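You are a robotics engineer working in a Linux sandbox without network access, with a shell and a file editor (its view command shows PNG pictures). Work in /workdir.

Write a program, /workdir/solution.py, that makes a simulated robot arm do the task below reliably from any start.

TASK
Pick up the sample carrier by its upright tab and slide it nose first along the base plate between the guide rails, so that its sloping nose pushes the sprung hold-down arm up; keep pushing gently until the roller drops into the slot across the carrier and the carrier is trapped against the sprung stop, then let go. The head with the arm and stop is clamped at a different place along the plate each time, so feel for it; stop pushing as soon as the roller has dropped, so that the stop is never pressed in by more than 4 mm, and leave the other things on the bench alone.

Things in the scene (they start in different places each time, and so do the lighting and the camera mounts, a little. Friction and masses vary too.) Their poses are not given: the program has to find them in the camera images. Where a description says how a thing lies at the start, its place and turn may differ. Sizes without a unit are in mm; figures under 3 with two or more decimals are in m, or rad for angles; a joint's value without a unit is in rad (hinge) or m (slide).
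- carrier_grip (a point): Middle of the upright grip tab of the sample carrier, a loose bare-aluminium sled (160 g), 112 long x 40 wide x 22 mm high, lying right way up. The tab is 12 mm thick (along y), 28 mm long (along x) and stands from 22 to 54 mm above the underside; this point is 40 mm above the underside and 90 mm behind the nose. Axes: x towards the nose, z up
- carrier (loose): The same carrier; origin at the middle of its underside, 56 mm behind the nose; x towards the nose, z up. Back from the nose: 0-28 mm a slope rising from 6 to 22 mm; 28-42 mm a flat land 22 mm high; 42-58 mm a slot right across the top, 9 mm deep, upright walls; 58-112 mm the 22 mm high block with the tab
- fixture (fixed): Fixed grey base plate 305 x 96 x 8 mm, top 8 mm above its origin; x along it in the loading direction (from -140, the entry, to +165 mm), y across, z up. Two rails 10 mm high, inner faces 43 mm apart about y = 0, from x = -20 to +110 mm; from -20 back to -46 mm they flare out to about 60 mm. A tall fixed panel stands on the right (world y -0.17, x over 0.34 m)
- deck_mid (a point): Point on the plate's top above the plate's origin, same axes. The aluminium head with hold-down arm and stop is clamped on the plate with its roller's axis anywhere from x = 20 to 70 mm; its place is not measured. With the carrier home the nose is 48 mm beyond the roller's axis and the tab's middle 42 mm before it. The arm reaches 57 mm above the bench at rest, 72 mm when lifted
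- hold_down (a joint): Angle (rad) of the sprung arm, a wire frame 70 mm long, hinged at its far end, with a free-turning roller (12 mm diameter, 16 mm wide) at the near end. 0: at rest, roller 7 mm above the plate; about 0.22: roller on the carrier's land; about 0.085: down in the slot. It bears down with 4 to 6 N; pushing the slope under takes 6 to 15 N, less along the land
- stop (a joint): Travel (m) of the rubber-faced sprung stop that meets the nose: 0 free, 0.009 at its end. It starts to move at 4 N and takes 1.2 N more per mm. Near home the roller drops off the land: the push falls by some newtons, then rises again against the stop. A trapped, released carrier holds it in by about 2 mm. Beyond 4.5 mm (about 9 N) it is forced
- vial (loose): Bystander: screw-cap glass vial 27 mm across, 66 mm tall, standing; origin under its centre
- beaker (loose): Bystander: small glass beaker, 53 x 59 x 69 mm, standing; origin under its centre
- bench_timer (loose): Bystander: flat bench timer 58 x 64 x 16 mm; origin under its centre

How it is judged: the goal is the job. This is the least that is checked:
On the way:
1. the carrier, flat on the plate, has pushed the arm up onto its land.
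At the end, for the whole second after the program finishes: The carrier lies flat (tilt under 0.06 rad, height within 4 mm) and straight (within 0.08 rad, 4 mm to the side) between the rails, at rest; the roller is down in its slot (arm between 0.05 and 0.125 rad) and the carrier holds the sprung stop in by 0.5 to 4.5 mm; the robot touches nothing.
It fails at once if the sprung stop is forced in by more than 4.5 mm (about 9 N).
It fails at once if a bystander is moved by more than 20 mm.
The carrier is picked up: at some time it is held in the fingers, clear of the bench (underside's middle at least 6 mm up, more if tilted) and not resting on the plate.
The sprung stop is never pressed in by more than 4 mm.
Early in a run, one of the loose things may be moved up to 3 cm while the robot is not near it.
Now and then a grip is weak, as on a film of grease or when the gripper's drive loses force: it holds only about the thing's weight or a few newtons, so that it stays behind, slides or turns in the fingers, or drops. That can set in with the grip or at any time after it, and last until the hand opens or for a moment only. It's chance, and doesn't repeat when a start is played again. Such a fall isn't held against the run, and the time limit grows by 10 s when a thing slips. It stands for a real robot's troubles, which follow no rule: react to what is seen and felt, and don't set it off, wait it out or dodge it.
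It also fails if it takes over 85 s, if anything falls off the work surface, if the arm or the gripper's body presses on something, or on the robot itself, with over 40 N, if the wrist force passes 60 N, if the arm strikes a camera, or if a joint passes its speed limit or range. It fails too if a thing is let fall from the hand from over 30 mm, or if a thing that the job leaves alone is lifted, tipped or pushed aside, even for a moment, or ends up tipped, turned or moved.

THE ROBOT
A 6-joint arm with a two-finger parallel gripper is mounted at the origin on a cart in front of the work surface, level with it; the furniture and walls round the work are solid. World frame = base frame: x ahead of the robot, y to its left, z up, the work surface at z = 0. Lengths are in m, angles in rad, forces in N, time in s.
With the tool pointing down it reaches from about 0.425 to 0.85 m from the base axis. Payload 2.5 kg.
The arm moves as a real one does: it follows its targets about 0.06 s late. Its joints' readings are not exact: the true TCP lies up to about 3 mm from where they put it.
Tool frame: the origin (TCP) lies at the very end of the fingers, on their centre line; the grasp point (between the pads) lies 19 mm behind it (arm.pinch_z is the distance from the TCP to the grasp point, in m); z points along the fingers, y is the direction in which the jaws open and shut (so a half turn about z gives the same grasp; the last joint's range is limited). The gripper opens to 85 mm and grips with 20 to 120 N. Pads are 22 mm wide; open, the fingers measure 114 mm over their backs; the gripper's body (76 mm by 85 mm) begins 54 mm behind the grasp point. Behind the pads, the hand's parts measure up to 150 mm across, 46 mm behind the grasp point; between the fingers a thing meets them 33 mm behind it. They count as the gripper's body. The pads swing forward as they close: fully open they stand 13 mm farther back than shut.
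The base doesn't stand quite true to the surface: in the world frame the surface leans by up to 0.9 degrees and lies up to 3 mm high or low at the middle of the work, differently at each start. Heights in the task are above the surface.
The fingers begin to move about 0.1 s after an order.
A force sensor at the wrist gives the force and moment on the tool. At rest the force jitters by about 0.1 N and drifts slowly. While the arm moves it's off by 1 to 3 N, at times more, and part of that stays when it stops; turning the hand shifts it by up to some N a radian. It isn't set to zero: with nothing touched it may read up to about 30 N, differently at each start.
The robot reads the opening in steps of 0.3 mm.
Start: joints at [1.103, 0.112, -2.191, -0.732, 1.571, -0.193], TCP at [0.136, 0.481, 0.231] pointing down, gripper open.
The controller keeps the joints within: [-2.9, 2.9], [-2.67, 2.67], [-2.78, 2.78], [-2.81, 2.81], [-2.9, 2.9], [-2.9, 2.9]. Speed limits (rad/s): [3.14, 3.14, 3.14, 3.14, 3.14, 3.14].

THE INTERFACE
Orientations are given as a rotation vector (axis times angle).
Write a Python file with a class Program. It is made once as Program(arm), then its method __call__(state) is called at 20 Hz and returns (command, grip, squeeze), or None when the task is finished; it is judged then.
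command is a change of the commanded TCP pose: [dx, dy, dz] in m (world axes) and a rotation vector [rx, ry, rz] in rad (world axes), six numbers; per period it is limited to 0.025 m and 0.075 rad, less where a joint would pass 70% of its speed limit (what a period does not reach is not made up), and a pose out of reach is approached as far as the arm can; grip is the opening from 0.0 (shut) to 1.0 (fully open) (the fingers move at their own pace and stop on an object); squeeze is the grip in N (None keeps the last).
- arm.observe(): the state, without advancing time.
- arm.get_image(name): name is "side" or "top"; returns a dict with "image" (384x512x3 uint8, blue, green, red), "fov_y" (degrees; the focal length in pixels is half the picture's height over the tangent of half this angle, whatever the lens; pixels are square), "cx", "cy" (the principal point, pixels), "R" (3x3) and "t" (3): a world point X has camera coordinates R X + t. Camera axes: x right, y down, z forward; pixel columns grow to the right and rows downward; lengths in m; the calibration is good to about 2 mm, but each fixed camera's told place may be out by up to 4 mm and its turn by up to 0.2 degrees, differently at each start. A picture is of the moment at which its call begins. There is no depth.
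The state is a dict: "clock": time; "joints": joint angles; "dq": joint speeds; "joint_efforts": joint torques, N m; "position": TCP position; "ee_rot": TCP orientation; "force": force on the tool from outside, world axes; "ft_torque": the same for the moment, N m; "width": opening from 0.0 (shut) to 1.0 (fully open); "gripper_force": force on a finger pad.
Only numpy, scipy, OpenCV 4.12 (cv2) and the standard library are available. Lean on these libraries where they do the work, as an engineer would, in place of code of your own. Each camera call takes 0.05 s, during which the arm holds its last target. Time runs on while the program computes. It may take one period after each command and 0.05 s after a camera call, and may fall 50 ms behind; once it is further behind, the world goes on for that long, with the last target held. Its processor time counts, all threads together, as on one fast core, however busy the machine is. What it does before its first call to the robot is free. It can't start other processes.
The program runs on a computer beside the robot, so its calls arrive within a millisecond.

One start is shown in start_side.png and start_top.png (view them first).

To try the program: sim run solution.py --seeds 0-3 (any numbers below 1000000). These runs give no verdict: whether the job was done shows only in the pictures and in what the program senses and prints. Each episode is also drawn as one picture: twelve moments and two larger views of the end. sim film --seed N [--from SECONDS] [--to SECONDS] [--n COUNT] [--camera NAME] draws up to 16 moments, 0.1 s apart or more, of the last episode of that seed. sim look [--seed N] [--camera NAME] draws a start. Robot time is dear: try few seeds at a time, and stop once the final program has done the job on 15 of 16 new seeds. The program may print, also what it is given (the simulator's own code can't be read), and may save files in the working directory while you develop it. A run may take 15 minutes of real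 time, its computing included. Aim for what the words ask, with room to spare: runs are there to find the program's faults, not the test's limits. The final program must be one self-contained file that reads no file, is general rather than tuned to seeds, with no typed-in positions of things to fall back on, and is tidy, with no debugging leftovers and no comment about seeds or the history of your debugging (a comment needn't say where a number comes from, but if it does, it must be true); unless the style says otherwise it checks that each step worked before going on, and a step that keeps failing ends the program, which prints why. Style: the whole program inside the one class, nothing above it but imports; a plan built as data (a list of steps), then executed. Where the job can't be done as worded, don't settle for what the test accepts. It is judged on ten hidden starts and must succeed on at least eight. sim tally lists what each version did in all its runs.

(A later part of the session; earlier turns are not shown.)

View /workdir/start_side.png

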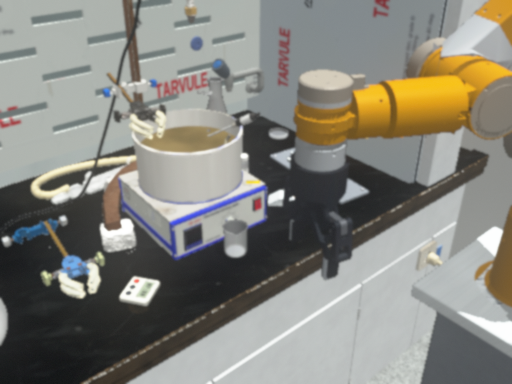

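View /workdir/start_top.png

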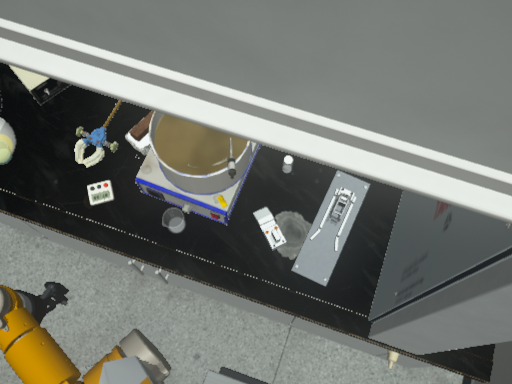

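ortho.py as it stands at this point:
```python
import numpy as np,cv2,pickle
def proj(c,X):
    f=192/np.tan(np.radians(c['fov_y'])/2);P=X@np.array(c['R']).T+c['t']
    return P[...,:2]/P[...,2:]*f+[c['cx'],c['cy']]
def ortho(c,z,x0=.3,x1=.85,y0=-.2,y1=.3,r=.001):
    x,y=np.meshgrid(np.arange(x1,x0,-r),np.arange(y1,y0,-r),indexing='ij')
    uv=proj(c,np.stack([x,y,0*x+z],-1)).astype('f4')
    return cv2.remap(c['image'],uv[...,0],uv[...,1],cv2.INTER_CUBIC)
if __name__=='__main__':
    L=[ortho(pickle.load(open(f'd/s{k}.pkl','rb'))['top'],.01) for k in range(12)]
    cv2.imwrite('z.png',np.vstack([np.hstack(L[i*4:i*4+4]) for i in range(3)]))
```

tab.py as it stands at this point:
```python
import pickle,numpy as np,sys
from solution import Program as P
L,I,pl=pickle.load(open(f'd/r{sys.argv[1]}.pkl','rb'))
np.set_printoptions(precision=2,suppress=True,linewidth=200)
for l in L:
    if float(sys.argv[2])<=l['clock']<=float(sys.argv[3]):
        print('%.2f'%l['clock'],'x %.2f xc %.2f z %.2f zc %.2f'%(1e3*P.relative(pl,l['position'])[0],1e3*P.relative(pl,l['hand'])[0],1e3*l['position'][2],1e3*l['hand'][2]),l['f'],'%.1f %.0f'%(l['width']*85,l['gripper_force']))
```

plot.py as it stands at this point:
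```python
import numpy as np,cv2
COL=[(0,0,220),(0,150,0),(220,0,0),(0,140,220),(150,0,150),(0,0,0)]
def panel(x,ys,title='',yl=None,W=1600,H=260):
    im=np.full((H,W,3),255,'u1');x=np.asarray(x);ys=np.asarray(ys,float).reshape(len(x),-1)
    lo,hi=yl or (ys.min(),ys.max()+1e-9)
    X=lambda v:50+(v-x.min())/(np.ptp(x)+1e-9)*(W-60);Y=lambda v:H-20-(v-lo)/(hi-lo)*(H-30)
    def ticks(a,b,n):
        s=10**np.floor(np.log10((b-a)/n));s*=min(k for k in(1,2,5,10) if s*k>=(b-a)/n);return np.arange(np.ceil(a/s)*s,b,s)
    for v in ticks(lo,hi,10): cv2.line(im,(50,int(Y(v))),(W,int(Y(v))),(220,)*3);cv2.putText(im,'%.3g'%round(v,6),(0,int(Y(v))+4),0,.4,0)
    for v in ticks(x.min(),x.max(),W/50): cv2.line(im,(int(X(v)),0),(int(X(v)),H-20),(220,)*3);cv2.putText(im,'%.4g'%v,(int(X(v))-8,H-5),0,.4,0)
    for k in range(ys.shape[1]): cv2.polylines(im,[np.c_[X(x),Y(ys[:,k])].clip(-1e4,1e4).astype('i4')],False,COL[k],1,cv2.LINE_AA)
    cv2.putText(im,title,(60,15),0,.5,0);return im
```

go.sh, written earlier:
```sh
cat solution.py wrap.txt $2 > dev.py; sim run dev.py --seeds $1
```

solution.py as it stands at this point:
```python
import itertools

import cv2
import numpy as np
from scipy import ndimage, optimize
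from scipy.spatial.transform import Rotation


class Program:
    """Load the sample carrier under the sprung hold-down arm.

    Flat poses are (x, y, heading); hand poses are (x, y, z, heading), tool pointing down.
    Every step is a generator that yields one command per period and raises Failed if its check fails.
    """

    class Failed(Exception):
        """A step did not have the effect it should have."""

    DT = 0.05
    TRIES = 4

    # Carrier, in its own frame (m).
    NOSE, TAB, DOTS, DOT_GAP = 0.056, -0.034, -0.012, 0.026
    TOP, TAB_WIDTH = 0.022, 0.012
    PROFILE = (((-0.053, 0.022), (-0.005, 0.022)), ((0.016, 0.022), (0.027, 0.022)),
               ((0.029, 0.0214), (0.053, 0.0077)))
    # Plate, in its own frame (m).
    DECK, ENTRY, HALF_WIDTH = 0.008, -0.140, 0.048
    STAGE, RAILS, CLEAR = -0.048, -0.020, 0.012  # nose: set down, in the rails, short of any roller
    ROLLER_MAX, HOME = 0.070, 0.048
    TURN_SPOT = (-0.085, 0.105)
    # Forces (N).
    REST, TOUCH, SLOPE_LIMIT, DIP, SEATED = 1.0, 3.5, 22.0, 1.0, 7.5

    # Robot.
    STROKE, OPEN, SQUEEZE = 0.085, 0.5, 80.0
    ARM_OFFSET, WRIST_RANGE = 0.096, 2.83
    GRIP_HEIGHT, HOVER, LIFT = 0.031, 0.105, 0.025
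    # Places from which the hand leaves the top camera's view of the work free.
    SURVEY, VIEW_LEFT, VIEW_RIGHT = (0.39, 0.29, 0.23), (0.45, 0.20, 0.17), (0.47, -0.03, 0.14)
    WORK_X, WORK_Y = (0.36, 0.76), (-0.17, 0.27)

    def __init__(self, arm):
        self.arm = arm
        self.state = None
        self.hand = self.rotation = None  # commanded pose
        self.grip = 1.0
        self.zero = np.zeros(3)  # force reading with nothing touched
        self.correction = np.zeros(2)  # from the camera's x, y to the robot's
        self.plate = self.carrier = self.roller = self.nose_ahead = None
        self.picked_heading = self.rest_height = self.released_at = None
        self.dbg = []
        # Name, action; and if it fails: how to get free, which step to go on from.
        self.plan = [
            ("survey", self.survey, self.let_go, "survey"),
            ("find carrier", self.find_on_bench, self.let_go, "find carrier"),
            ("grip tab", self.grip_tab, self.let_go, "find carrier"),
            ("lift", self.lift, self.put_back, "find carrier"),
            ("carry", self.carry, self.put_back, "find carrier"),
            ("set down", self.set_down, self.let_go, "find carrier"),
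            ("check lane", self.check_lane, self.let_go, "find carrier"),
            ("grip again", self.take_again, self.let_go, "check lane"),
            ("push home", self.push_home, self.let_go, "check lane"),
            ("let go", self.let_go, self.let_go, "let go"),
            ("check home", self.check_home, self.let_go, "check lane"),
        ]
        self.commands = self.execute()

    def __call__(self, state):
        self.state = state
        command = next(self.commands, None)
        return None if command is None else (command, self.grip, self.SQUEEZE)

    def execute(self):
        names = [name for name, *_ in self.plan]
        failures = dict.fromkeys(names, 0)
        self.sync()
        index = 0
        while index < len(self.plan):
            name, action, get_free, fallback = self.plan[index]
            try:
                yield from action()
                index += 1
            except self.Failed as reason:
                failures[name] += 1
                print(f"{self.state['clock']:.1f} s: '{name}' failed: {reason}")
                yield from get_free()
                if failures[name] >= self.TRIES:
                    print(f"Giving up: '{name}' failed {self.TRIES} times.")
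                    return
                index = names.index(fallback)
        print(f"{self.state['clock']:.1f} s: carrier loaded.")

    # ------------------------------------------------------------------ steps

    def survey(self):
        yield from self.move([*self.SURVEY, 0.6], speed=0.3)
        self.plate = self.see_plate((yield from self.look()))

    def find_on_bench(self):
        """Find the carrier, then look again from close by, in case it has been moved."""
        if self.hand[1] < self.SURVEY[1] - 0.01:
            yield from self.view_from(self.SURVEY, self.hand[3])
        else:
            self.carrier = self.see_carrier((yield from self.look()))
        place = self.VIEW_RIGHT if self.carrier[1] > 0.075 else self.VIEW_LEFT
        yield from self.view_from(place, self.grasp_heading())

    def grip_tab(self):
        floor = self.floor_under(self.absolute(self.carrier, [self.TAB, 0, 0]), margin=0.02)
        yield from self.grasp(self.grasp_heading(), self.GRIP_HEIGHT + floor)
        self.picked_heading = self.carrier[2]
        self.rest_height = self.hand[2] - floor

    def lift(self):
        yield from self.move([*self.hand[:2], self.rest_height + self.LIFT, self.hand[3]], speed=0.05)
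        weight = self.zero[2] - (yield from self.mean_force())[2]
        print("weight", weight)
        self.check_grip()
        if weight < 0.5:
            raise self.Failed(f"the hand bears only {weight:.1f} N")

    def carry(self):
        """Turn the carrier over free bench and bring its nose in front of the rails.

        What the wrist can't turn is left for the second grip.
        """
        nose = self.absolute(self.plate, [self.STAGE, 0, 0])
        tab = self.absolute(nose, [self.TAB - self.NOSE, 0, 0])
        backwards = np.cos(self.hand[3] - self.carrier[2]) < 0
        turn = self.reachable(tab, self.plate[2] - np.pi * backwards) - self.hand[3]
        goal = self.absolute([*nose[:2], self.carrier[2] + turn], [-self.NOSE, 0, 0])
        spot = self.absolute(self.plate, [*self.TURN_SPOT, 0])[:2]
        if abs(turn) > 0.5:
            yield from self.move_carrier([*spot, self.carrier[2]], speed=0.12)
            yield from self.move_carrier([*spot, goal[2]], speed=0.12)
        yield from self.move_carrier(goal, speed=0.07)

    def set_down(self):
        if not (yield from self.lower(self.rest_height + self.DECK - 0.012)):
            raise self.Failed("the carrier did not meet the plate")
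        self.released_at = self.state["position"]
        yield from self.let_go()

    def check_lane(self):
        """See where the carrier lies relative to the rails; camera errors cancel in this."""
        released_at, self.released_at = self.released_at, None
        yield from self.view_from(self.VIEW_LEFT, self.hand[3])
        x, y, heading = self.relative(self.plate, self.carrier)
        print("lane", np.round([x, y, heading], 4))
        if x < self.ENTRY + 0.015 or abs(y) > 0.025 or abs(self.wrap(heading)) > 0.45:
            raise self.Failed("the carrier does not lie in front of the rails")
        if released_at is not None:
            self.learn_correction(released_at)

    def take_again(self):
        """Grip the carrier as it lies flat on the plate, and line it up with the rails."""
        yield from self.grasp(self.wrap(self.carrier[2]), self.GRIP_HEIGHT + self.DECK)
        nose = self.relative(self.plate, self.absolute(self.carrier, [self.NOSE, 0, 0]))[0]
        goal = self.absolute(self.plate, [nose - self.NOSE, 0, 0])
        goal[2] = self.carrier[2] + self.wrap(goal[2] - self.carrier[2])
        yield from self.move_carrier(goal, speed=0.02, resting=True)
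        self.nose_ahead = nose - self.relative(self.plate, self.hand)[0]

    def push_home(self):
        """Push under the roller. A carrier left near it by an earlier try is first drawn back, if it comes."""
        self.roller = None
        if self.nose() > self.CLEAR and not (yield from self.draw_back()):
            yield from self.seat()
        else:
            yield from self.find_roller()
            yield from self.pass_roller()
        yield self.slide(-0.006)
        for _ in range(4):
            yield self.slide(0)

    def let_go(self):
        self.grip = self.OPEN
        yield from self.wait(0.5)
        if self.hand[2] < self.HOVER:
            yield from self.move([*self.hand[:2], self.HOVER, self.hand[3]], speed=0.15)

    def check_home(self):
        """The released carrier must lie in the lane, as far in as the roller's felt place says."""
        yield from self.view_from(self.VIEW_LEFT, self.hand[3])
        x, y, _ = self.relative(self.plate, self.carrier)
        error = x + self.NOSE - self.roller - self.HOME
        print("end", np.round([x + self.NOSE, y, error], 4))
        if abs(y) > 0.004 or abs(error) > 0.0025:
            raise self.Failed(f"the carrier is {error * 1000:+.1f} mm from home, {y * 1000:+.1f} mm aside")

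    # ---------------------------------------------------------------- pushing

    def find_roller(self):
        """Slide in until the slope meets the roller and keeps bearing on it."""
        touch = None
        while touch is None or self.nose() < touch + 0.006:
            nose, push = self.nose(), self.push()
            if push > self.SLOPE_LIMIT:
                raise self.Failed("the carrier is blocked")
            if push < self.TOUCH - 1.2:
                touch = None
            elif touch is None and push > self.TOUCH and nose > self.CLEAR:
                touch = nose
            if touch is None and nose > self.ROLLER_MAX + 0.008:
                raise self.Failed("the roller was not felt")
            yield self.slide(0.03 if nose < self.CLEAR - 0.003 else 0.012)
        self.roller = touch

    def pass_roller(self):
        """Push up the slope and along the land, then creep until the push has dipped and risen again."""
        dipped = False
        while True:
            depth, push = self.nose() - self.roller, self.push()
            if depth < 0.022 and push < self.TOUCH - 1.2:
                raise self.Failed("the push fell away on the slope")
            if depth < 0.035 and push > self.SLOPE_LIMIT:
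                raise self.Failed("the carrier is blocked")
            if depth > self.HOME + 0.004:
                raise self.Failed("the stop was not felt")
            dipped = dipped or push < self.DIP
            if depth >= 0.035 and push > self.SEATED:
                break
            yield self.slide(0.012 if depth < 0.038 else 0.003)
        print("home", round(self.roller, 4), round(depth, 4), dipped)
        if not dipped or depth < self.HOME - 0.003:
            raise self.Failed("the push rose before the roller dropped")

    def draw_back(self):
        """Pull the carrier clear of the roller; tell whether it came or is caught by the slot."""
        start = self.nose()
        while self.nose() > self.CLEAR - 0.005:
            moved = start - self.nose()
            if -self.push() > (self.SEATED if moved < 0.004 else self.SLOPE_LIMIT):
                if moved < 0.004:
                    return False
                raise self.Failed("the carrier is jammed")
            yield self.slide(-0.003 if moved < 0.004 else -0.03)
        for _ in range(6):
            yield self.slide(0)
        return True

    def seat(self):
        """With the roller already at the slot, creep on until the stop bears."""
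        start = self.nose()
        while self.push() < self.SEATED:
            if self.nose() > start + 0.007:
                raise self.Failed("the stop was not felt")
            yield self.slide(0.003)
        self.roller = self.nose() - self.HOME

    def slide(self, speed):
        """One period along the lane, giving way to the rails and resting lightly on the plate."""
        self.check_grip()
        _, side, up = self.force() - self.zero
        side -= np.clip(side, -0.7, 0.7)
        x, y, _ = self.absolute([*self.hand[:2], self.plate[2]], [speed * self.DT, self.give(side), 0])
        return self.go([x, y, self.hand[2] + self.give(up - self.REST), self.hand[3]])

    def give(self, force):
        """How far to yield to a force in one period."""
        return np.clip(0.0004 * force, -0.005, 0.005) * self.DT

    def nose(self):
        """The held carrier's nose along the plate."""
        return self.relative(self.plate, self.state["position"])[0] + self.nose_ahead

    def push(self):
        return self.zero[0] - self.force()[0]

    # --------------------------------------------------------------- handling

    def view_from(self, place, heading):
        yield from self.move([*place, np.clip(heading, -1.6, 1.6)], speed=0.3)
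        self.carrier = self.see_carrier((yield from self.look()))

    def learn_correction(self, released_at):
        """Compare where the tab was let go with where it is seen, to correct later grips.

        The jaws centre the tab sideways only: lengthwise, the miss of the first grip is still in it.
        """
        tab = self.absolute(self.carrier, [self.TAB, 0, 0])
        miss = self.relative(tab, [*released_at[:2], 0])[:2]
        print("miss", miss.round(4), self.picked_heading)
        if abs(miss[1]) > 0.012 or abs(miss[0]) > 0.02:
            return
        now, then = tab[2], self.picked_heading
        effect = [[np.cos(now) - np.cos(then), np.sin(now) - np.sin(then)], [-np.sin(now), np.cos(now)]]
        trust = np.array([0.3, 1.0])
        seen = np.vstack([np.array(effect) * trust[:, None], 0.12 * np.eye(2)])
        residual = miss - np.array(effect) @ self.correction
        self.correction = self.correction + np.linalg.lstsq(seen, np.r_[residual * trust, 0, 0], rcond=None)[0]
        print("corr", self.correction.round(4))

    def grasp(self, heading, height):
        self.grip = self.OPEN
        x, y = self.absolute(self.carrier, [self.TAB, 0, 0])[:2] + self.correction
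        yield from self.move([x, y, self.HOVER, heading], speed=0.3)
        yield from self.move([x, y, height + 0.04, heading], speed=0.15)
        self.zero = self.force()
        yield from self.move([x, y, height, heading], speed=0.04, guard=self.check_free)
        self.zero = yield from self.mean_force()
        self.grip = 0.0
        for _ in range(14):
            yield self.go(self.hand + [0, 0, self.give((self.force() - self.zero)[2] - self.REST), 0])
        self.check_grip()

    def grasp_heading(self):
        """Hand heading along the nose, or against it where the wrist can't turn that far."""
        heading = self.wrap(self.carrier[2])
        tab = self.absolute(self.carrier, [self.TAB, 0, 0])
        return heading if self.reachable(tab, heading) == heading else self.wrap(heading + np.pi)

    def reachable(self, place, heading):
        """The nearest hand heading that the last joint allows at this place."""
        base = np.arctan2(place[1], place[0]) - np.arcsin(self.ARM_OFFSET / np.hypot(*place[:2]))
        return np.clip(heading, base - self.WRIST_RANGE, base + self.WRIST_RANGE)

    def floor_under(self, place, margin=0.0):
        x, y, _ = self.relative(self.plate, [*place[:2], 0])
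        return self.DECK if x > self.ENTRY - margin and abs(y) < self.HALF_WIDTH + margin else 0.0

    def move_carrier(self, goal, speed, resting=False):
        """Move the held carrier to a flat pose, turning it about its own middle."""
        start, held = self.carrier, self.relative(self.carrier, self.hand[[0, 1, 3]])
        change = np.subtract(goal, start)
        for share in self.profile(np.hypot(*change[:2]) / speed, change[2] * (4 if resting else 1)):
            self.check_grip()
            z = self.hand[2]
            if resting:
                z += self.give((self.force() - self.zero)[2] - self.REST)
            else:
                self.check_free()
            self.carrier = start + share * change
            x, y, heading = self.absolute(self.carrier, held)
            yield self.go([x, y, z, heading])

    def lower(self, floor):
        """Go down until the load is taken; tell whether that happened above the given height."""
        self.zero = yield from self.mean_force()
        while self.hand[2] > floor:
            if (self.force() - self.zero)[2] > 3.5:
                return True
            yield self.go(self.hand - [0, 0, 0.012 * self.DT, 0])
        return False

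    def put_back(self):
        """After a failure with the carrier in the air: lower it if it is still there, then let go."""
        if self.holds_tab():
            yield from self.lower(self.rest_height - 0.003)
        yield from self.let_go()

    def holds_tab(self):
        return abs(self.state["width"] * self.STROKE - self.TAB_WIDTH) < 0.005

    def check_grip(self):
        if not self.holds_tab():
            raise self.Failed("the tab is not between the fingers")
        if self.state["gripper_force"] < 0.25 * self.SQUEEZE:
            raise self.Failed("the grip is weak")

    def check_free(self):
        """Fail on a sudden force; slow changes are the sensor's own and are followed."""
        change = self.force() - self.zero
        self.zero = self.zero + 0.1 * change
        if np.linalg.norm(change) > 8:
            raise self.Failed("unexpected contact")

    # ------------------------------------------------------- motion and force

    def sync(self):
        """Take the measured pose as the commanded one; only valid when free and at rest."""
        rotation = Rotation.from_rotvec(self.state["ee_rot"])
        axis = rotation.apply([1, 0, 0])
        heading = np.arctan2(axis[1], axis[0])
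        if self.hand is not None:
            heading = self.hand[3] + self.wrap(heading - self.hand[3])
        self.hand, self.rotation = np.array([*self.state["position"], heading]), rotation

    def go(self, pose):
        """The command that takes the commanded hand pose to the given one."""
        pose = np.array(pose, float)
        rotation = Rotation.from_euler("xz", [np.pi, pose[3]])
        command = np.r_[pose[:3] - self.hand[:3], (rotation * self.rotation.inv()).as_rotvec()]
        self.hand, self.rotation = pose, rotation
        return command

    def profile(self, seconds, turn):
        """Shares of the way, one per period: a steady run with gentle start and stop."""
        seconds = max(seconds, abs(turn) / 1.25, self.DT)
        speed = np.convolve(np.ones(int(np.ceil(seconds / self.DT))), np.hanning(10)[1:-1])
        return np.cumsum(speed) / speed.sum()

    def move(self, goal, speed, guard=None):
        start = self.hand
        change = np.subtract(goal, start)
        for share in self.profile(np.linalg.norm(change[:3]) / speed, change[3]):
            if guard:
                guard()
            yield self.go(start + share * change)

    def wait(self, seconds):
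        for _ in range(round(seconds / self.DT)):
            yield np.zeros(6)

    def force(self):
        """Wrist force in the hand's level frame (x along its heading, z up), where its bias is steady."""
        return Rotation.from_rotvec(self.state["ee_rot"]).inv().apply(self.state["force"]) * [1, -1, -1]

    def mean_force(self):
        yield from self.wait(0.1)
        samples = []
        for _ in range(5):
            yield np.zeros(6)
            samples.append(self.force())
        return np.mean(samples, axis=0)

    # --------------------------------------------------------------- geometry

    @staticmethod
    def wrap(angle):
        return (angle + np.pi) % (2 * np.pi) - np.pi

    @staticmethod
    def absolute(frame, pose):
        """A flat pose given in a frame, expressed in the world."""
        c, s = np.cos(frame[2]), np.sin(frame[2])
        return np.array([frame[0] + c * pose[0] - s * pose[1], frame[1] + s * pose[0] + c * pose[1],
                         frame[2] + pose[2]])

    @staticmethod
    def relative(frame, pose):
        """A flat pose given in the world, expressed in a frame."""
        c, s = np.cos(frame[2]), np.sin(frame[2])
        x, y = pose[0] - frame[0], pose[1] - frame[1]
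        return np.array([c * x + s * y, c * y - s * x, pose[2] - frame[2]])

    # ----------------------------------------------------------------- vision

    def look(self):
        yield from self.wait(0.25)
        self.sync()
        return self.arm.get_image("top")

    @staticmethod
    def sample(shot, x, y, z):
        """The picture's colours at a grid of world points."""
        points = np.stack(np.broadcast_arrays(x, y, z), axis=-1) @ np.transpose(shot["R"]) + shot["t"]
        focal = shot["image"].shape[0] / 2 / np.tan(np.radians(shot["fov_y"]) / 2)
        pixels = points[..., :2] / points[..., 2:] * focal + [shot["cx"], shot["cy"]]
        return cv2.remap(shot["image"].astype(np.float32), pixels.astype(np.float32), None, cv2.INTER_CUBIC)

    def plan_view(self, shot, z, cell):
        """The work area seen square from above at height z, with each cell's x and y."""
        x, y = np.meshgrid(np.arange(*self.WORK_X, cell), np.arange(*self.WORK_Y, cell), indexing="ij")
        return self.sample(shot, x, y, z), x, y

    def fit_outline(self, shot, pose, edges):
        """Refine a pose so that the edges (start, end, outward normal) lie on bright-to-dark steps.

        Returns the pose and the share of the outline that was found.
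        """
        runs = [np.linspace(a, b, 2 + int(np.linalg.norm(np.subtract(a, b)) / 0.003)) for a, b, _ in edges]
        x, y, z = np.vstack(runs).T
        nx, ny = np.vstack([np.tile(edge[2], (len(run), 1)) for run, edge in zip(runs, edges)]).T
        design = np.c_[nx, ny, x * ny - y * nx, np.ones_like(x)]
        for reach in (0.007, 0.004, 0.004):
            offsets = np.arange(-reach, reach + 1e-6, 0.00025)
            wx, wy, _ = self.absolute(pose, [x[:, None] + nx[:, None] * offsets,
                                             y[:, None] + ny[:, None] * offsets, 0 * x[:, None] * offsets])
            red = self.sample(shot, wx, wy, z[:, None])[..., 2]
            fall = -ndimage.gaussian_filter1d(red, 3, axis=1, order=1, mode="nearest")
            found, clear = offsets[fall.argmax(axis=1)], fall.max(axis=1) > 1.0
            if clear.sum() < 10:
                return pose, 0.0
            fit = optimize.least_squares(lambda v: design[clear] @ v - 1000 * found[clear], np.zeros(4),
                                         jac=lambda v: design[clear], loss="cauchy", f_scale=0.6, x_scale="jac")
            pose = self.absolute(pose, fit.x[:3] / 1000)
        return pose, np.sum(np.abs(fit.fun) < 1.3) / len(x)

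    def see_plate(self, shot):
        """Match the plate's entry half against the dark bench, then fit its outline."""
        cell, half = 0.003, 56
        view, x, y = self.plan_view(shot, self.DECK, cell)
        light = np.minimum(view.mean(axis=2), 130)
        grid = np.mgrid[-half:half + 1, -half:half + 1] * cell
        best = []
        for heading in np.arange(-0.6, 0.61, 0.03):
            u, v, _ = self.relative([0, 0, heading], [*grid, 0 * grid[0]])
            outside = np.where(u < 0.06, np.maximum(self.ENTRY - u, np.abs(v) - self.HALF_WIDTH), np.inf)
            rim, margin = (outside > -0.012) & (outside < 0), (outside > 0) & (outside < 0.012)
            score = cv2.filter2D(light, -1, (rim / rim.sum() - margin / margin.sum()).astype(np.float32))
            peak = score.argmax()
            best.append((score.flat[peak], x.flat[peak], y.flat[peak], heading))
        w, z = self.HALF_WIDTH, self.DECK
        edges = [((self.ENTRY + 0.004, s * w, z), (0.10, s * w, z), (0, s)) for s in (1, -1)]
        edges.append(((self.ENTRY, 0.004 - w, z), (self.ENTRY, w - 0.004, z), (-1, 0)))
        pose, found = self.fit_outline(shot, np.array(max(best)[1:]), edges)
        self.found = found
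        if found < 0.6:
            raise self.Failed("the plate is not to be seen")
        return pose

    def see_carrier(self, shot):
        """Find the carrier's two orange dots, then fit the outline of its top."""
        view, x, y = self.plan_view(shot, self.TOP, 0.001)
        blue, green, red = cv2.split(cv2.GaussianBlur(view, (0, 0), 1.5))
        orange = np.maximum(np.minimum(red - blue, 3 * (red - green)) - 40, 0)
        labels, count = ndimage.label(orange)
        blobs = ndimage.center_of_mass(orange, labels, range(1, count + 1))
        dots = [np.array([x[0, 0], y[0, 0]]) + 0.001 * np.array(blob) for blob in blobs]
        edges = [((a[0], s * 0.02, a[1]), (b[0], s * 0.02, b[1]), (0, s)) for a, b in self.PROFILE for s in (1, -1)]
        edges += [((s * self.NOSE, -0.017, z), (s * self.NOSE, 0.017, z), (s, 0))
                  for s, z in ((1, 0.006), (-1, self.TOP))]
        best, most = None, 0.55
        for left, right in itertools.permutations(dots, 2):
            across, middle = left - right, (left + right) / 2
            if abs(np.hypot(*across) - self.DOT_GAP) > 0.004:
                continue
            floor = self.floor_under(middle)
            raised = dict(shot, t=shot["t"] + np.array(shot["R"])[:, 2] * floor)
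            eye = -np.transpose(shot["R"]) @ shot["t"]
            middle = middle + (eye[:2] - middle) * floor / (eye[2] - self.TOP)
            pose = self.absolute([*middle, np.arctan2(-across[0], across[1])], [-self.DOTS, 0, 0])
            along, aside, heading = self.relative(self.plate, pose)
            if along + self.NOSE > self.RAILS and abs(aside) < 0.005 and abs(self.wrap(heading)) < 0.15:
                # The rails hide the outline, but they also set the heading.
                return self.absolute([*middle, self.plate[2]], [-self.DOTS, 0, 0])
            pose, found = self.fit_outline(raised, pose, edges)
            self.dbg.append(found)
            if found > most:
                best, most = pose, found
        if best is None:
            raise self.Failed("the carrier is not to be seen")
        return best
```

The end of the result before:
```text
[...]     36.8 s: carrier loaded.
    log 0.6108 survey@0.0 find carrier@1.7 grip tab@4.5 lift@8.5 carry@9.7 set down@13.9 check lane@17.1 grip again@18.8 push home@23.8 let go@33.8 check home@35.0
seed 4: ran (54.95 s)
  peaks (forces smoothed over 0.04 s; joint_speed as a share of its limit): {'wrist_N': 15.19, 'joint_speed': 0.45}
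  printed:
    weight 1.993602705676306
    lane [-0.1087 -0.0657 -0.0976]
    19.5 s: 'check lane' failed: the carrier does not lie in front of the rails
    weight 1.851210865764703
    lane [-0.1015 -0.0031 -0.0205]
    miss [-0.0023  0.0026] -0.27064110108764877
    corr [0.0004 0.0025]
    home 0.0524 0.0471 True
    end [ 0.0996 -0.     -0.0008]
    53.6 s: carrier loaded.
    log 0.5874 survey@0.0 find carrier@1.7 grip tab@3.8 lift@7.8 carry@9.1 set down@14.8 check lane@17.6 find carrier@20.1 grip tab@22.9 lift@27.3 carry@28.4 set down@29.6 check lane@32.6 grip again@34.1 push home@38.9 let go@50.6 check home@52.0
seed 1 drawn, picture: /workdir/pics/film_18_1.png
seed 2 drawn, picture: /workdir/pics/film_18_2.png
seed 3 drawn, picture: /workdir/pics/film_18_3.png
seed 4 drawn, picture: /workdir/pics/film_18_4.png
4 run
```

```bash
cd /workdir; python3 - <<'E'
import pickle,numpy as np,cv2
from scipy.spatial.transform import Rotation as R
np.set_printoptions(precision=3,suppress=True,linewidth=200)
L,I,pl=pickle.load(open('d/r0.5874.pkl','rb'));print(pl)
for l in L[170:400:6]: print('%.2f'%l['clock'],l['step'],l['position'],l['hand'],l['joints'],l['f'],'%.1f %.0f'%(l['width']*85,l['gripper_force']))
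from ortho import ortho
cv2.imwrite('z.png',np.hstack([ortho(c,.02) for n,c in I[2:6]]))
E
python3 tab.py 0.6067 24.2 25
```

View /workdir/z.png

```text
[ 0.587 -0.059 -0.171]
8.65 lift [0.543 0.117 0.056] [ 0.543  0.117  0.056 -0.115] [ 0.039  0.728 -2.129 -1.289  1.571  0.153] [-0.052 -0.211 -1.806] 10.4 81
8.95 lift [0.543 0.117 0.056] [ 0.543  0.117  0.056 -0.115] [ 0.039  0.728 -2.13  -1.287  1.571  0.153] [-0.355 -0.279 -1.905] 10.4 81
9.25 carry [0.543 0.115 0.056] [ 0.545  0.108  0.056 -0.115] [ 0.036  0.727 -2.13  -1.287  1.571  0.149] [-0.046  0.397 -1.571] 10.4 81
9.55 carry [0.549 0.086 0.056] [ 0.551  0.075  0.056 -0.115] [-0.018  0.727 -2.13  -1.287  1.571  0.097] [0.586 0.095 0.266] 10.4 81
9.85 carry [0.555 0.057 0.056] [ 0.555  0.055  0.056 -0.115] [-0.07   0.729 -2.122 -1.281  1.571  0.047] [-0.184 -1.068 -0.499] 10.4 81
10.15 carry [0.555 0.055 0.056] [ 0.555  0.052  0.056 -0.215] [-0.074  0.73  -2.121 -1.281  1.571  0.068] [-0.631  0.353 -0.177] 10.4 81
10.45 carry [0.552 0.045 0.054] [ 0.55   0.041  0.056 -0.575] [-0.092  0.729 -2.134 -1.289  1.571  0.356] [-0.136 -0.767 -0.568] 10.4 81
10.75 carry [0.544 0.035 0.054] [ 0.541  0.032  0.056 -0.943] [-0.112  0.722 -2.162 -1.31   1.571  0.704] [ 1.447 -2.315 -0.82 ] 10.4 81
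11.05 carry [0.534 0.028 0.055] [ 0.53   0.026  0.056 -1.311] [-0.127  0.712 -2.201 -1.339  1.571  1.058] [-0.708 -1.826  0.814] 10.4 81
11.35 carry [0.522 0.026 0.055] [ 0.518  0.025  0.056 -1.679] [-0.135  0.703 -2.243 -1.373  1.571  1.418] [ 1.423 -2.607 -0.798] 10.4 81
11.65 carry [0.51  0.027 0.055] [ 0.506  0.029  0.056 -2.048] [-0.135  0.694 -2.285 -1.407  1.571  1.788] [ 1.657 -0.679  0.075] 10.4 81
11.95 carry [0.499 0.033 0.055] [ 0.496  0.037  0.056 -2.416] [-0.126  0.688 -2.321 -1.436  1.571  2.166] [ 2.614 -0.52   1.591] 10.4 81
12.25 carry [0.492 0.043 0.055] [ 0.49   0.047  0.056 -2.784] [-0.107  0.684 -2.344 -1.455  1.571  2.552] [ 0.851 -0.64  -0.748] 10.4 81
12.55 carry [0.487 0.048 0.055] [ 0.488  0.058  0.056 -3.095] [-0.102  0.682 -2.36  -1.47   1.579  2.891] [ 0.459 -2.654 -0.372] 10.4 81
12.85 carry [0.482 0.02  0.056] [ 0.487  0.057  0.056 -3.122] [-0.17   0.679 -2.386 -1.493  1.594  2.898] [0.99  0.211 0.069] 10.4 81
13.15 carry [0.478 0.009 0.056] [ 0.481  0.041  0.056 -3.122] [-0.194  0.676 -2.401 -1.505  1.594  2.874] [ 0.543  0.763 -0.521] 10.4 81
13.45 carry [ 0.472 -0.011  0.056] [ 0.475  0.021  0.056 -3.122] [-0.24   0.673 -2.423 -1.524  1.594  2.829] [-0.35   0.407  0.383] 10.4 81
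13.75 carry [ 0.465 -0.031  0.056] [ 0.468  0.001  0.056 -3.122] [-0.285  0.672 -2.442 -1.54   1.594  2.784] [ 0.383  1.087 -0.15 ] 10.4 81
14.05 carry [ 0.458 -0.05   0.056] [ 0.462 -0.018  0.056 -3.122] [-0.33   0.67  -2.458 -1.553  1.594  2.739] [ 0.04  -0.356  0.024] 10.4 81
14.35 carry [ 0.452 -0.07   0.056] [ 0.455 -0.038  0.056 -3.122] [-0.376  0.669 -2.471 -1.564  1.593  2.693] [ 0.493  0.005 -0.041] 10.4 81
14.65 carry [ 0.446 -0.088  0.056] [ 0.45  -0.052  0.056 -3.122] [-0.419  0.668 -2.48  -1.571  1.593  2.65 ] [ 0.074 -0.096  0.058] 10.4 81
14.95 set down [ 0.445 -0.091  0.056] [ 0.45  -0.052  0.056 -3.122] [-0.426  0.668 -2.481 -1.572  1.593  2.643] [-0.066  0.105  0.034] 10.4 81
15.25 set down [ 0.445 -0.091  0.056] [ 0.45  -0.052  0.054 -3.122] [-0.426  0.668 -2.481 -1.574  1.593  2.643] [-0.228 -0.036  0.316] 10.4 81
15.55 set down [ 0.444 -0.091  0.052] [ 0.45  -0.052  0.05  -3.122] [-0.426  0.687 -2.48  -1.589  1.593  2.643] [ 0.053  0.047 -0.086] 10.4 81
15.85 set down [ 0.445 -0.091  0.048] [ 0.45  -0.052  0.047 -3.122] [-0.426  0.704 -2.478 -1.604  1.593  2.643] [ 0.285 -0.223  0.53 ] 10.4 81
16.15 set down [ 0.445 -0.091  0.045] [ 0.45  -0.052  0.043 -3.122] [-0.426  0.72  -2.476 -1.619  1.593  2.643] [ 0.612 -0.269  0.479] 10.4 81
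16.45 set down [ 0.446 -0.092  0.043] [ 0.45  -0.052  0.041 -3.122] [-0.426  0.733 -2.473 -1.634  1.593  2.643] [ 1.691 -0.933 10.148] 10.4 82
16.75 set down [ 0.445 -0.092  0.042] [ 0.45  -0.052  0.041 -3.122] [-0.426  0.734 -2.473 -1.633  1.593  2.643] [0.349 0.438 2.081] 42.4 0
17.05 set down [ 0.444 -0.091  0.043] [ 0.45  -0.052  0.053 -3.122] [-0.426  0.723 -2.476 -1.617  1.593  2.643] [-0.656 -0.83   1.008] 42.4 0
17.35 set down [ 0.444 -0.091  0.08 ] [ 0.45  -0.052  0.093 -3.122] [-0.426  0.557 -2.486 -1.464  1.593  2.643] [-0.418 -0.707  2.762] 42.4 0
17.65 check lane [ 0.444 -0.091  0.105] [ 0.45  -0.052  0.105 -3.12 ] [-0.426  0.441 -2.483 -1.347  1.593  2.643] [-0.155 -0.389  2.291] 42.4 0
17.95 check lane [ 0.445 -0.075  0.109] [ 0.45  -0.017  0.114 -2.908] [-0.393  0.422 -2.486 -1.327  1.593  2.577] [-1.368 -0.403  1.838] 42.4 0
18.25 check lane [ 0.444 -0.015  0.124] [ 0.45   0.044  0.13  -2.543] [-0.262  0.341 -2.495 -1.251  1.591  2.352] [-0.507 -0.768 -0.119] 42.4 0
18.55 check lane [0.443 0.045 0.139] [ 0.45   0.104  0.145 -2.178] [-0.124  0.274 -2.472 -1.156  1.588  2.125] [-1.082 -3.364  1.792] 42.4 0
18.85 check lane [0.443 0.106 0.154] [ 0.45   0.165  0.161 -1.813] [ 0.016  0.23  -2.42  -1.057  1.583  1.9  ] [-4.143 -2.182 -0.131] 42.4 0
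19.15 check lane [0.443 0.157 0.168] [ 0.45   0.2    0.17  -1.602] [ 0.132  0.214 -2.356 -0.975  1.58   1.707] [-6.516 -1.534  1.986] 42.4 0
19.45 check lane [0.444 0.161 0.169] [ 0.45  0.2   0.17 -1.6 ] [ 0.141  0.214 -2.347 -0.967  1.579  1.688] [-5.697 -2.744  1.585] 42.4 0
19.80 check lane [0.444 0.161 0.17 ] [ 0.444  0.161  0.17  -1.547] [ 0.14   0.214 -2.346 -0.967  1.579  1.688] [-5.963 -2.482  1.786] 42.4 0
20.10 find carrier [0.445 0.161 0.171] [ 0.443  0.163  0.17  -1.547] [ 0.14   0.214 -2.348 -0.972  1.577  1.688] [-5.852 -1.5    0.059] 42.4 0
24.20 x -106.19 xc -103.73 z 39.65 zc 39.13 [-0.13 -0.1  -1.28] 10.4 80
24.25 x -104.71 xc -102.23 z 39.55 zc 39.09 [ 0.11 -0.24 -1.13] 10.4 80
24.30 x -103.22 xc -100.73 z 39.47 zc 39.04 [ 0.35 -0.46 -1.59] 10.4 80
24.35 x -101.73 xc -99.23 z 39.40 zc 38.98 [-0.24 -1.   -1.67] 10.4 80
24.40 x -100.23 xc -97.73 z 39.34 zc 38.92 [ 0.07 -0.06 -2.39] 10.4 80
24.45 x -98.73 xc -96.23 z 39.28 zc 38.87 [-0.01 -0.31 -1.46] 10.4 80
24.50 x -97.23 xc -94.73 z 39.20 zc 38.81 [ 0.94 -0.17 -2.13] 10.4 80
24.55 x -95.74 xc -93.23 z 39.15 zc 38.75 [ 0.13 -0.29 -1.98] 11.4 26
24.60 x -94.14 xc -93.23 z 39.18 zc 38.75 [-0.37 -0.13 -1.53] 11.7 13
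24.65 x -92.67 xc -93.23 z 39.20 zc 38.75 [ 0.66  0.66 -1.94] 11.7 12
24.70 x -92.20 xc -93.23 z 39.32 zc 38.75 [ 0.23  0.36 -1.02] 11.7 11
24.75 x -92.22 xc -93.23 z 39.34 zc 38.75 [ 0.19  0.34 -0.53] 17.5 0
24.80 x -92.17 xc -93.23 z 39.39 zc 38.75 [ 0.02  0.28 -0.16] 24.9 0
24.85 x -92.21 xc -93.23 z 39.33 zc 38.75 [ 0.24 -0.14 -0.01] 32.5 0
24.90 x -92.20 xc -93.23 z 39.36 zc 38.75 [-0.02  0.16 -0.34] 39.8 0
24.95 x -92.17 xc -93.23 z 39.37 zc 38.75 [ 0.1   0.13 -0.16] 42.4 0
25.00 x -92.22 xc -93.23 z 39.33 zc 38.75 [ 0.12 -0.14 -0.19] 42.4 0
```

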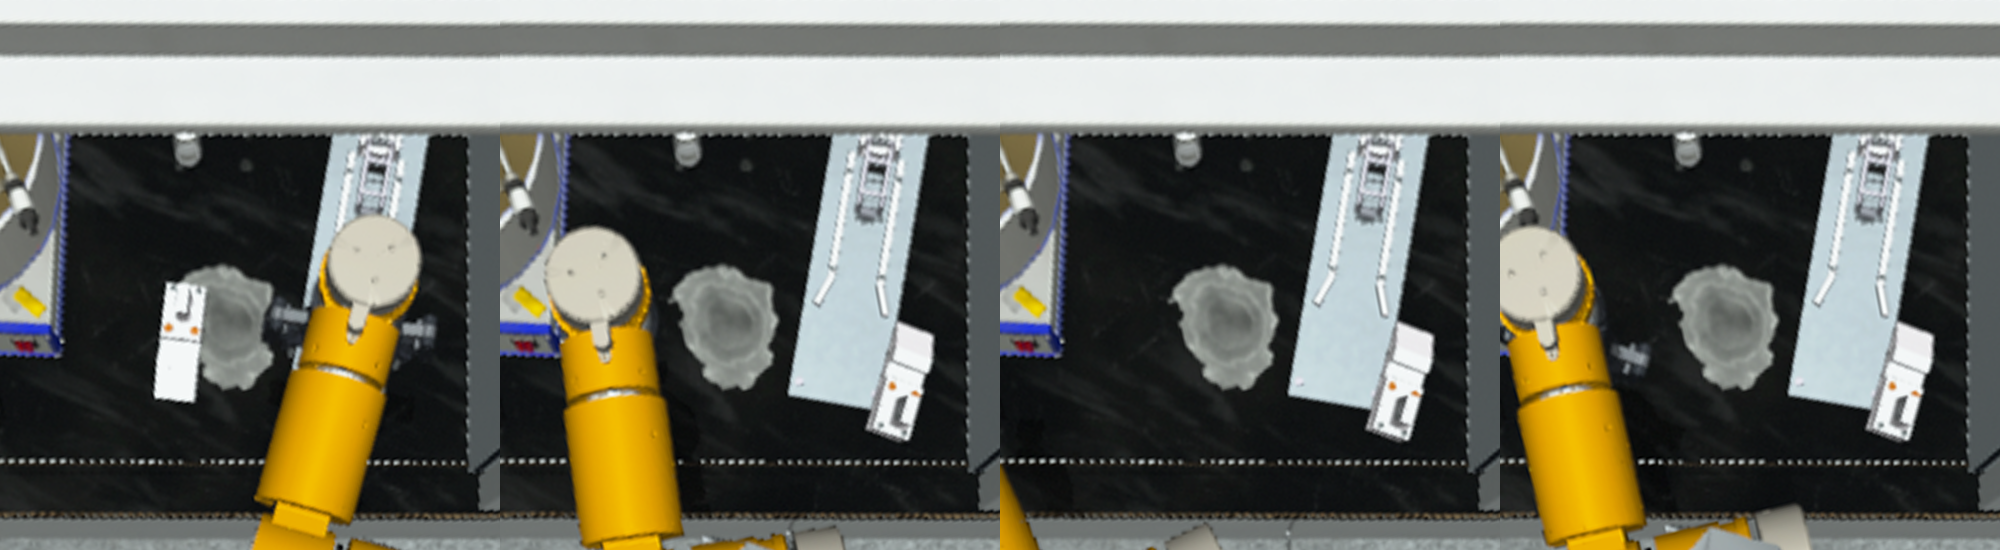

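```bash
cd /workdir; python3 - <<'E'
s=open('solution.py').read()
s=s.replace('''        """The command that takes the commanded hand pose to the given one."""
        pose = np.array(pose, float)
''','''        """The command that takes the commanded hand pose to the given one, within the wrist's range."""
        pose = np.array([*pose[:3], self.reachable(pose, pose[3])])
''')
s=s.replace('''        start, held = self.carrier, self.relative(self.carrier, self.hand[[0, 1, 3]])
''','''        start = self.carrier
''').replace("self.absolute(self.carrier, held)","self.absolute(self.carrier, self.held)")
s=s.replace('''        self.grip = 0.0
''','''        self.held = self.relative(self.carrier, self.hand[[0, 1, 3]])
        self.grip = 0.0
''').replace("self.picked_heading = self.rest_height","self.held = self.picked_heading = self.rest_height").replace("abs(error) > 0.0025","abs(error) > 0.003")
open('solution.py','w').write(s)
E
cat > pp.py <<'E'
import pickle,numpy as np,cv2,sys
from plot import panel
from solution import Program as P
o=[]
for n in sys.argv[1:]:
    L,I,pl=pickle.load(open(f'd/r{n}.pkl','rb'))
    e=max(i for i,l in enumerate(L) if l['step']=='push home');b=e
    while L[b]['step']=='push home':b-=1
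    L=L[b+1:e+4]
    g=lambda k:np.array([l[k] for l in L]);t=g('clock');p=g('position');f=g('f')
    x=P.relative(pl,[p[:,0],p[:,1],0*t])[0]*1e3
    o.append(panel(t,np.c_[-f[:,0],f[:,1],f[:,2],(x-x[-8]).clip(-12,5)],n+' push,side,up,x',(-12,14),W=950,H=300))
if len(o)%2:o.append(o[0]*0)
cv2.imwrite('z.png',np.vstack([np.hstack(o[i:i+2]) for i in range(0,len(o),2)]))
E
python3 pp.py 0.6067 0.5971 0.6108 0.5874
```

View /workdir/z.png

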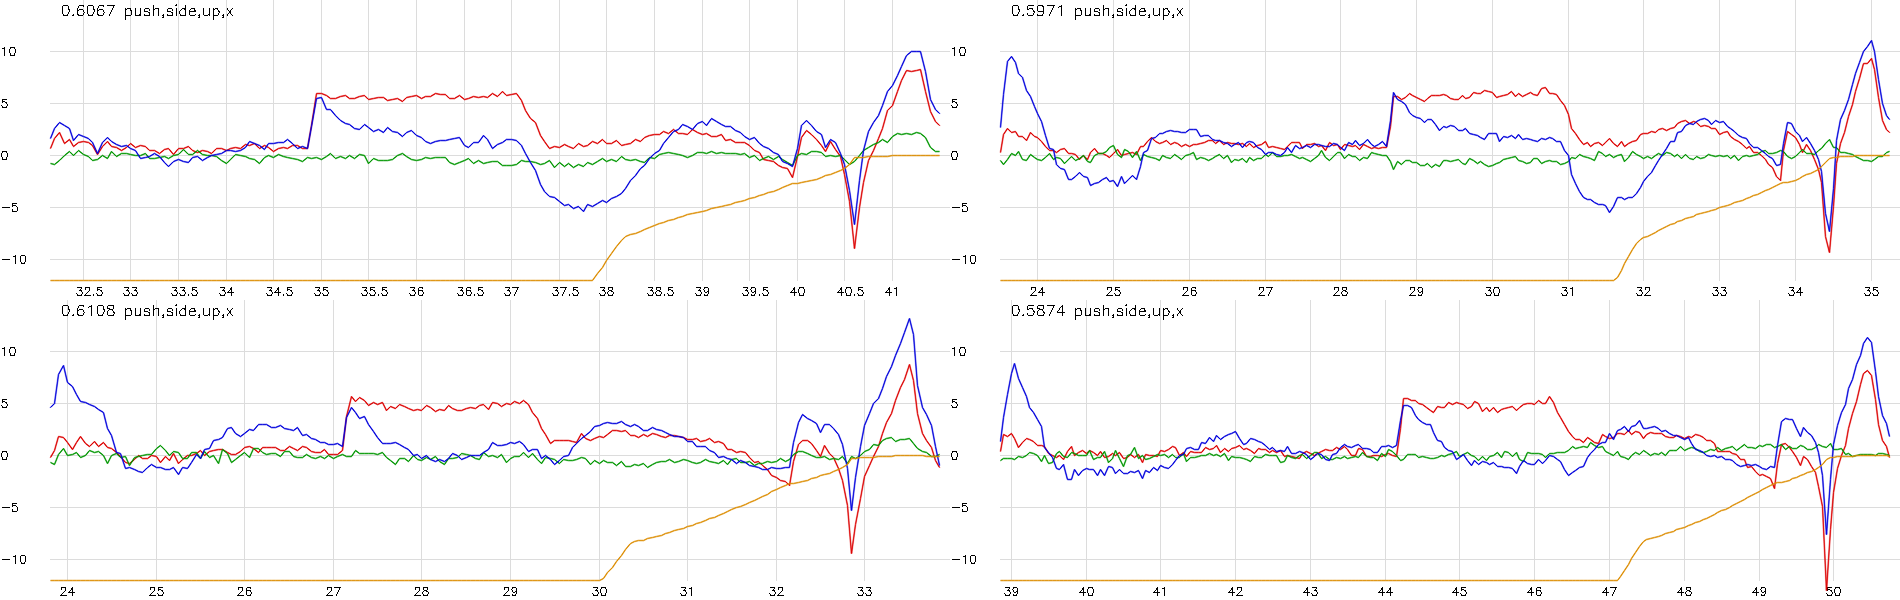

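```bash
cd /workdir; python3 - <<'E'
s=open('solution.py').read()
s=s.replace("REST, TOUCH, SLOPE_LIMIT, DIP, SEATED = 1.0, 3.5, 22.0, 1.0, 7.5","REST, SLACK, TOUCH, SLOPE_LIMIT, DIP, SEATED = 1.0, 2.0, 3.0, 20.0, 0.5, 7.0").replace("self.TOUCH - 1.2","self.SLACK")
s=s.replace('''            if push < self.SLACK:
''','''            if push < -self.SLACK and nose > self.CLEAR:
                raise self.Failed("the roller is already drawing the carrier in")
            if push < self.SLACK:
''')
s=s.replace('''                if failures[name] >= self.TRIES:
                    print(f"Giving up: '{name}' failed {self.TRIES} times.")
''','''                if failures[name] >= self.TRIES or self.state["clock"] > self.LAST_RETRY:
                    print(f"Giving up: no tries or no time left for '{name}'.")
''').replace("    TRIES = 4\n","    TRIES, LAST_RETRY = 4, 76.0\n")
open('solution.py','w').write(s)
import pickle,glob,numpy as np
from solution import Program
for f in glob.glob('d/r*.pkl'):
    L,I,pl=pickle.load(open(f,'rb'))
    o=[]
    for n,c in I[1:]:
        p=Program(None);p.plate=pl;p.see_carrier(c);o.append((n[:7],sorted(np.round(p.dbg,2).tolist())[-2:]))
    print(f,o)
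E
cat > inj.txt <<'E'

_Q=Program
class Program(_Q):
    FAULTS={'0.5887':['ramp','home'],'0.6112':['land','edge'],'0.5684':['drop','ramp']}
    def check_grip(s):
        F=s.FAULTS.get('%.4f'%s.plate[0],[]) or next((v for k,v in s.FAULTS.items() if abs(float(k)-s.plate[0])<.0005),[])
        if F:
            if s._step=='push home' and s.roller is not None:
                d=s.nose()-s.roller
                if d>{'ramp':.014,'land':.034,'edge':.0435,'home':.0468}.get(F[0],9):
                    raise s.Failed('INJECT '+F.pop(0))
            if s._step=='carry' and F[0]=='drop' and s.relative(s.plate,s.carrier)[1]<.052:
                F.pop(0);s.grip=.2
            elif s.grip==.2 and s.state['gripper_force']<1: s.grip=0.
        super().check_grip()
E
sh go.sh 5-7 inj.txt
```

```text
d/r0.6108.pkl [('find ca', [0.51, 1.0]), ('find ca', [0.55, 0.98]), ('check l', [0.64, 0.98]), ('check h', [])]
d/r0.5971.pkl [('find ca', [0.53, 0.91]), ('find ca', [0.56, 1.0]), ('check l', [0.69, 0.86]), ('check h', [0.56])]
d/r0.6067.pkl [('find ca', [0.55, 0.98]), ('find ca', [0.55, 0.98]), ('check l', [0.62, 0.97]), ('check l', []), ('check h', [])]
d/r0.5874.pkl [('find ca', [0.63, 0.99]), ('find ca', [0.63, 0.97]), ('check l', [0.43, 0.74]), ('find ca', [0.44, 0.76]), ('find ca', [0.44, 0.74]), ('check l', [0.48, 0.96]), ('check h', [0.51])]
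d/r0.5745.pkl [('find ca', [0.48, 0.99]), ('find ca', [0.48, 0.99]), ('check l', [0.66, 0.99]), ('check h', [0.67])]
seed 5: ran (67.4 s)
  peaks (forces smoothed over 0.04 s; joint_speed as a share of its limit): {'wrist_N': 13.25, 'joint_speed': 0.21}
  printed:
    weight 1.8809581547315082
    lane [-0.104  -0.0018 -0.0027]
    miss [0.001  0.0015] 0.2315478170708499
    corr [0.0006 0.0014]
    27.6 s: 'push home' failed: INJECT land
    lane [ 0.0031 -0.0005  0.    ]
    44.5 s: 'push home' failed: INJECT edge
    lane [ 0.0156 -0.0008  0.    ]
    54.4 s: 'push home' failed: the tab is not between the fingers
    lane [ 0.0157 -0.0017  0.    ]
    end [ 0.0716 -0.0008 -0.0003]
    66.0 s: carrier loaded.
    log 0.6112 survey@0.0 find carrier@1.7 grip tab@3.8 lift@7.8 carry@9.0 set down@12.1 check lane@15.4 grip again@16.9 push home@21.6 check lane@28.9 grip again@30.4 push home@35.2 check lane@45.8 grip again@47.5 push home@52.2 check lane@55.6 grip again@57.2 push home@62.1 let go@63.1 check home@64.4
seed 6: ran (68.4 s)
  peaks (forces smoothed over 0.04 s; joint_speed as a share of its limit): {'wrist_N': 11.63, 'joint_speed': 0.51}
  printed:
    weight 1.5700927911382925
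    lane [-0.1155 -0.0088  0.1577]
    miss [0.0129 0.0038] -2.7592146209254818
    corr [0.0054 0.0043]
    34.4 s: 'push home' failed: INJECT ramp
    lane [-0.015  -0.0002  0.    ]
    55.5 s: 'push home' failed: INJECT home
    lane [0.0631 0.0013 0.    ]
    end [ 1.191e-01  1.300e-03 -1.000e-04]
    67.0 s: carrier loaded.
    log 0.5886 survey@0.0 find carrier@1.7 grip tab@3.9 lift@8.0 carry@9.2 set down@15.2 check lane@18.3 grip again@20.1 push home@25.8 check lane@35.7 grip again@37.2 push home@41.9 check lane@56.8 grip again@58.4 push home@63.1 let go@64.2 check home@65.5
seed 7: ran (70.7 s)
  peaks (forces smoothed over 0.04 s; joint_speed as a share of its limit): {'wrist_N': 17.2, 'joint_speed': 0.53}
  printed:
    weight 2.059006356345093
    11.7 s: 'carry' failed: the tab is not between the fingers
    weight 1.6727882821366336
    24.7 s: 'carry' failed: the grip is weak
    weight 1.872336567637391
    lane [-0.1037 -0.0007 -0.0004]
    miss [0.0001 0.0008] -0.15093051064210633
    corr [0.0001 0.0008]
    50.2 s: 'push home' failed: INJECT ramp
    lane [-0.0466  0.      0.    ]
    home 0.0374 0.0476 True
    end [ 0.0846 -0.0001 -0.0008]
    69.3 s: carrier loaded.
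    log 0.5685 survey@0.0 find carrier@1.7 grip tab@3.8 lift@7.8 carry@9.0 find carrier@12.9 grip tab@16.9 lift@20.7 carry@21.9 find carrier@26.4 grip tab@29.1 lift@33.1 carry@34.3 set down@35.8 check lane@39.0 grip again@40.4 push home@45.0 check lane@51.5 grip again@53.0 push home@57.6 let go@66.5 check home@67.8
seed 5 drawn, picture: /workdir/pics/film_21_5.png
seed 6 drawn, picture: /workdir/pics/film_21_6.png
seed 7 drawn, picture: /workdir/pics/film_21_7.png
3 run
```

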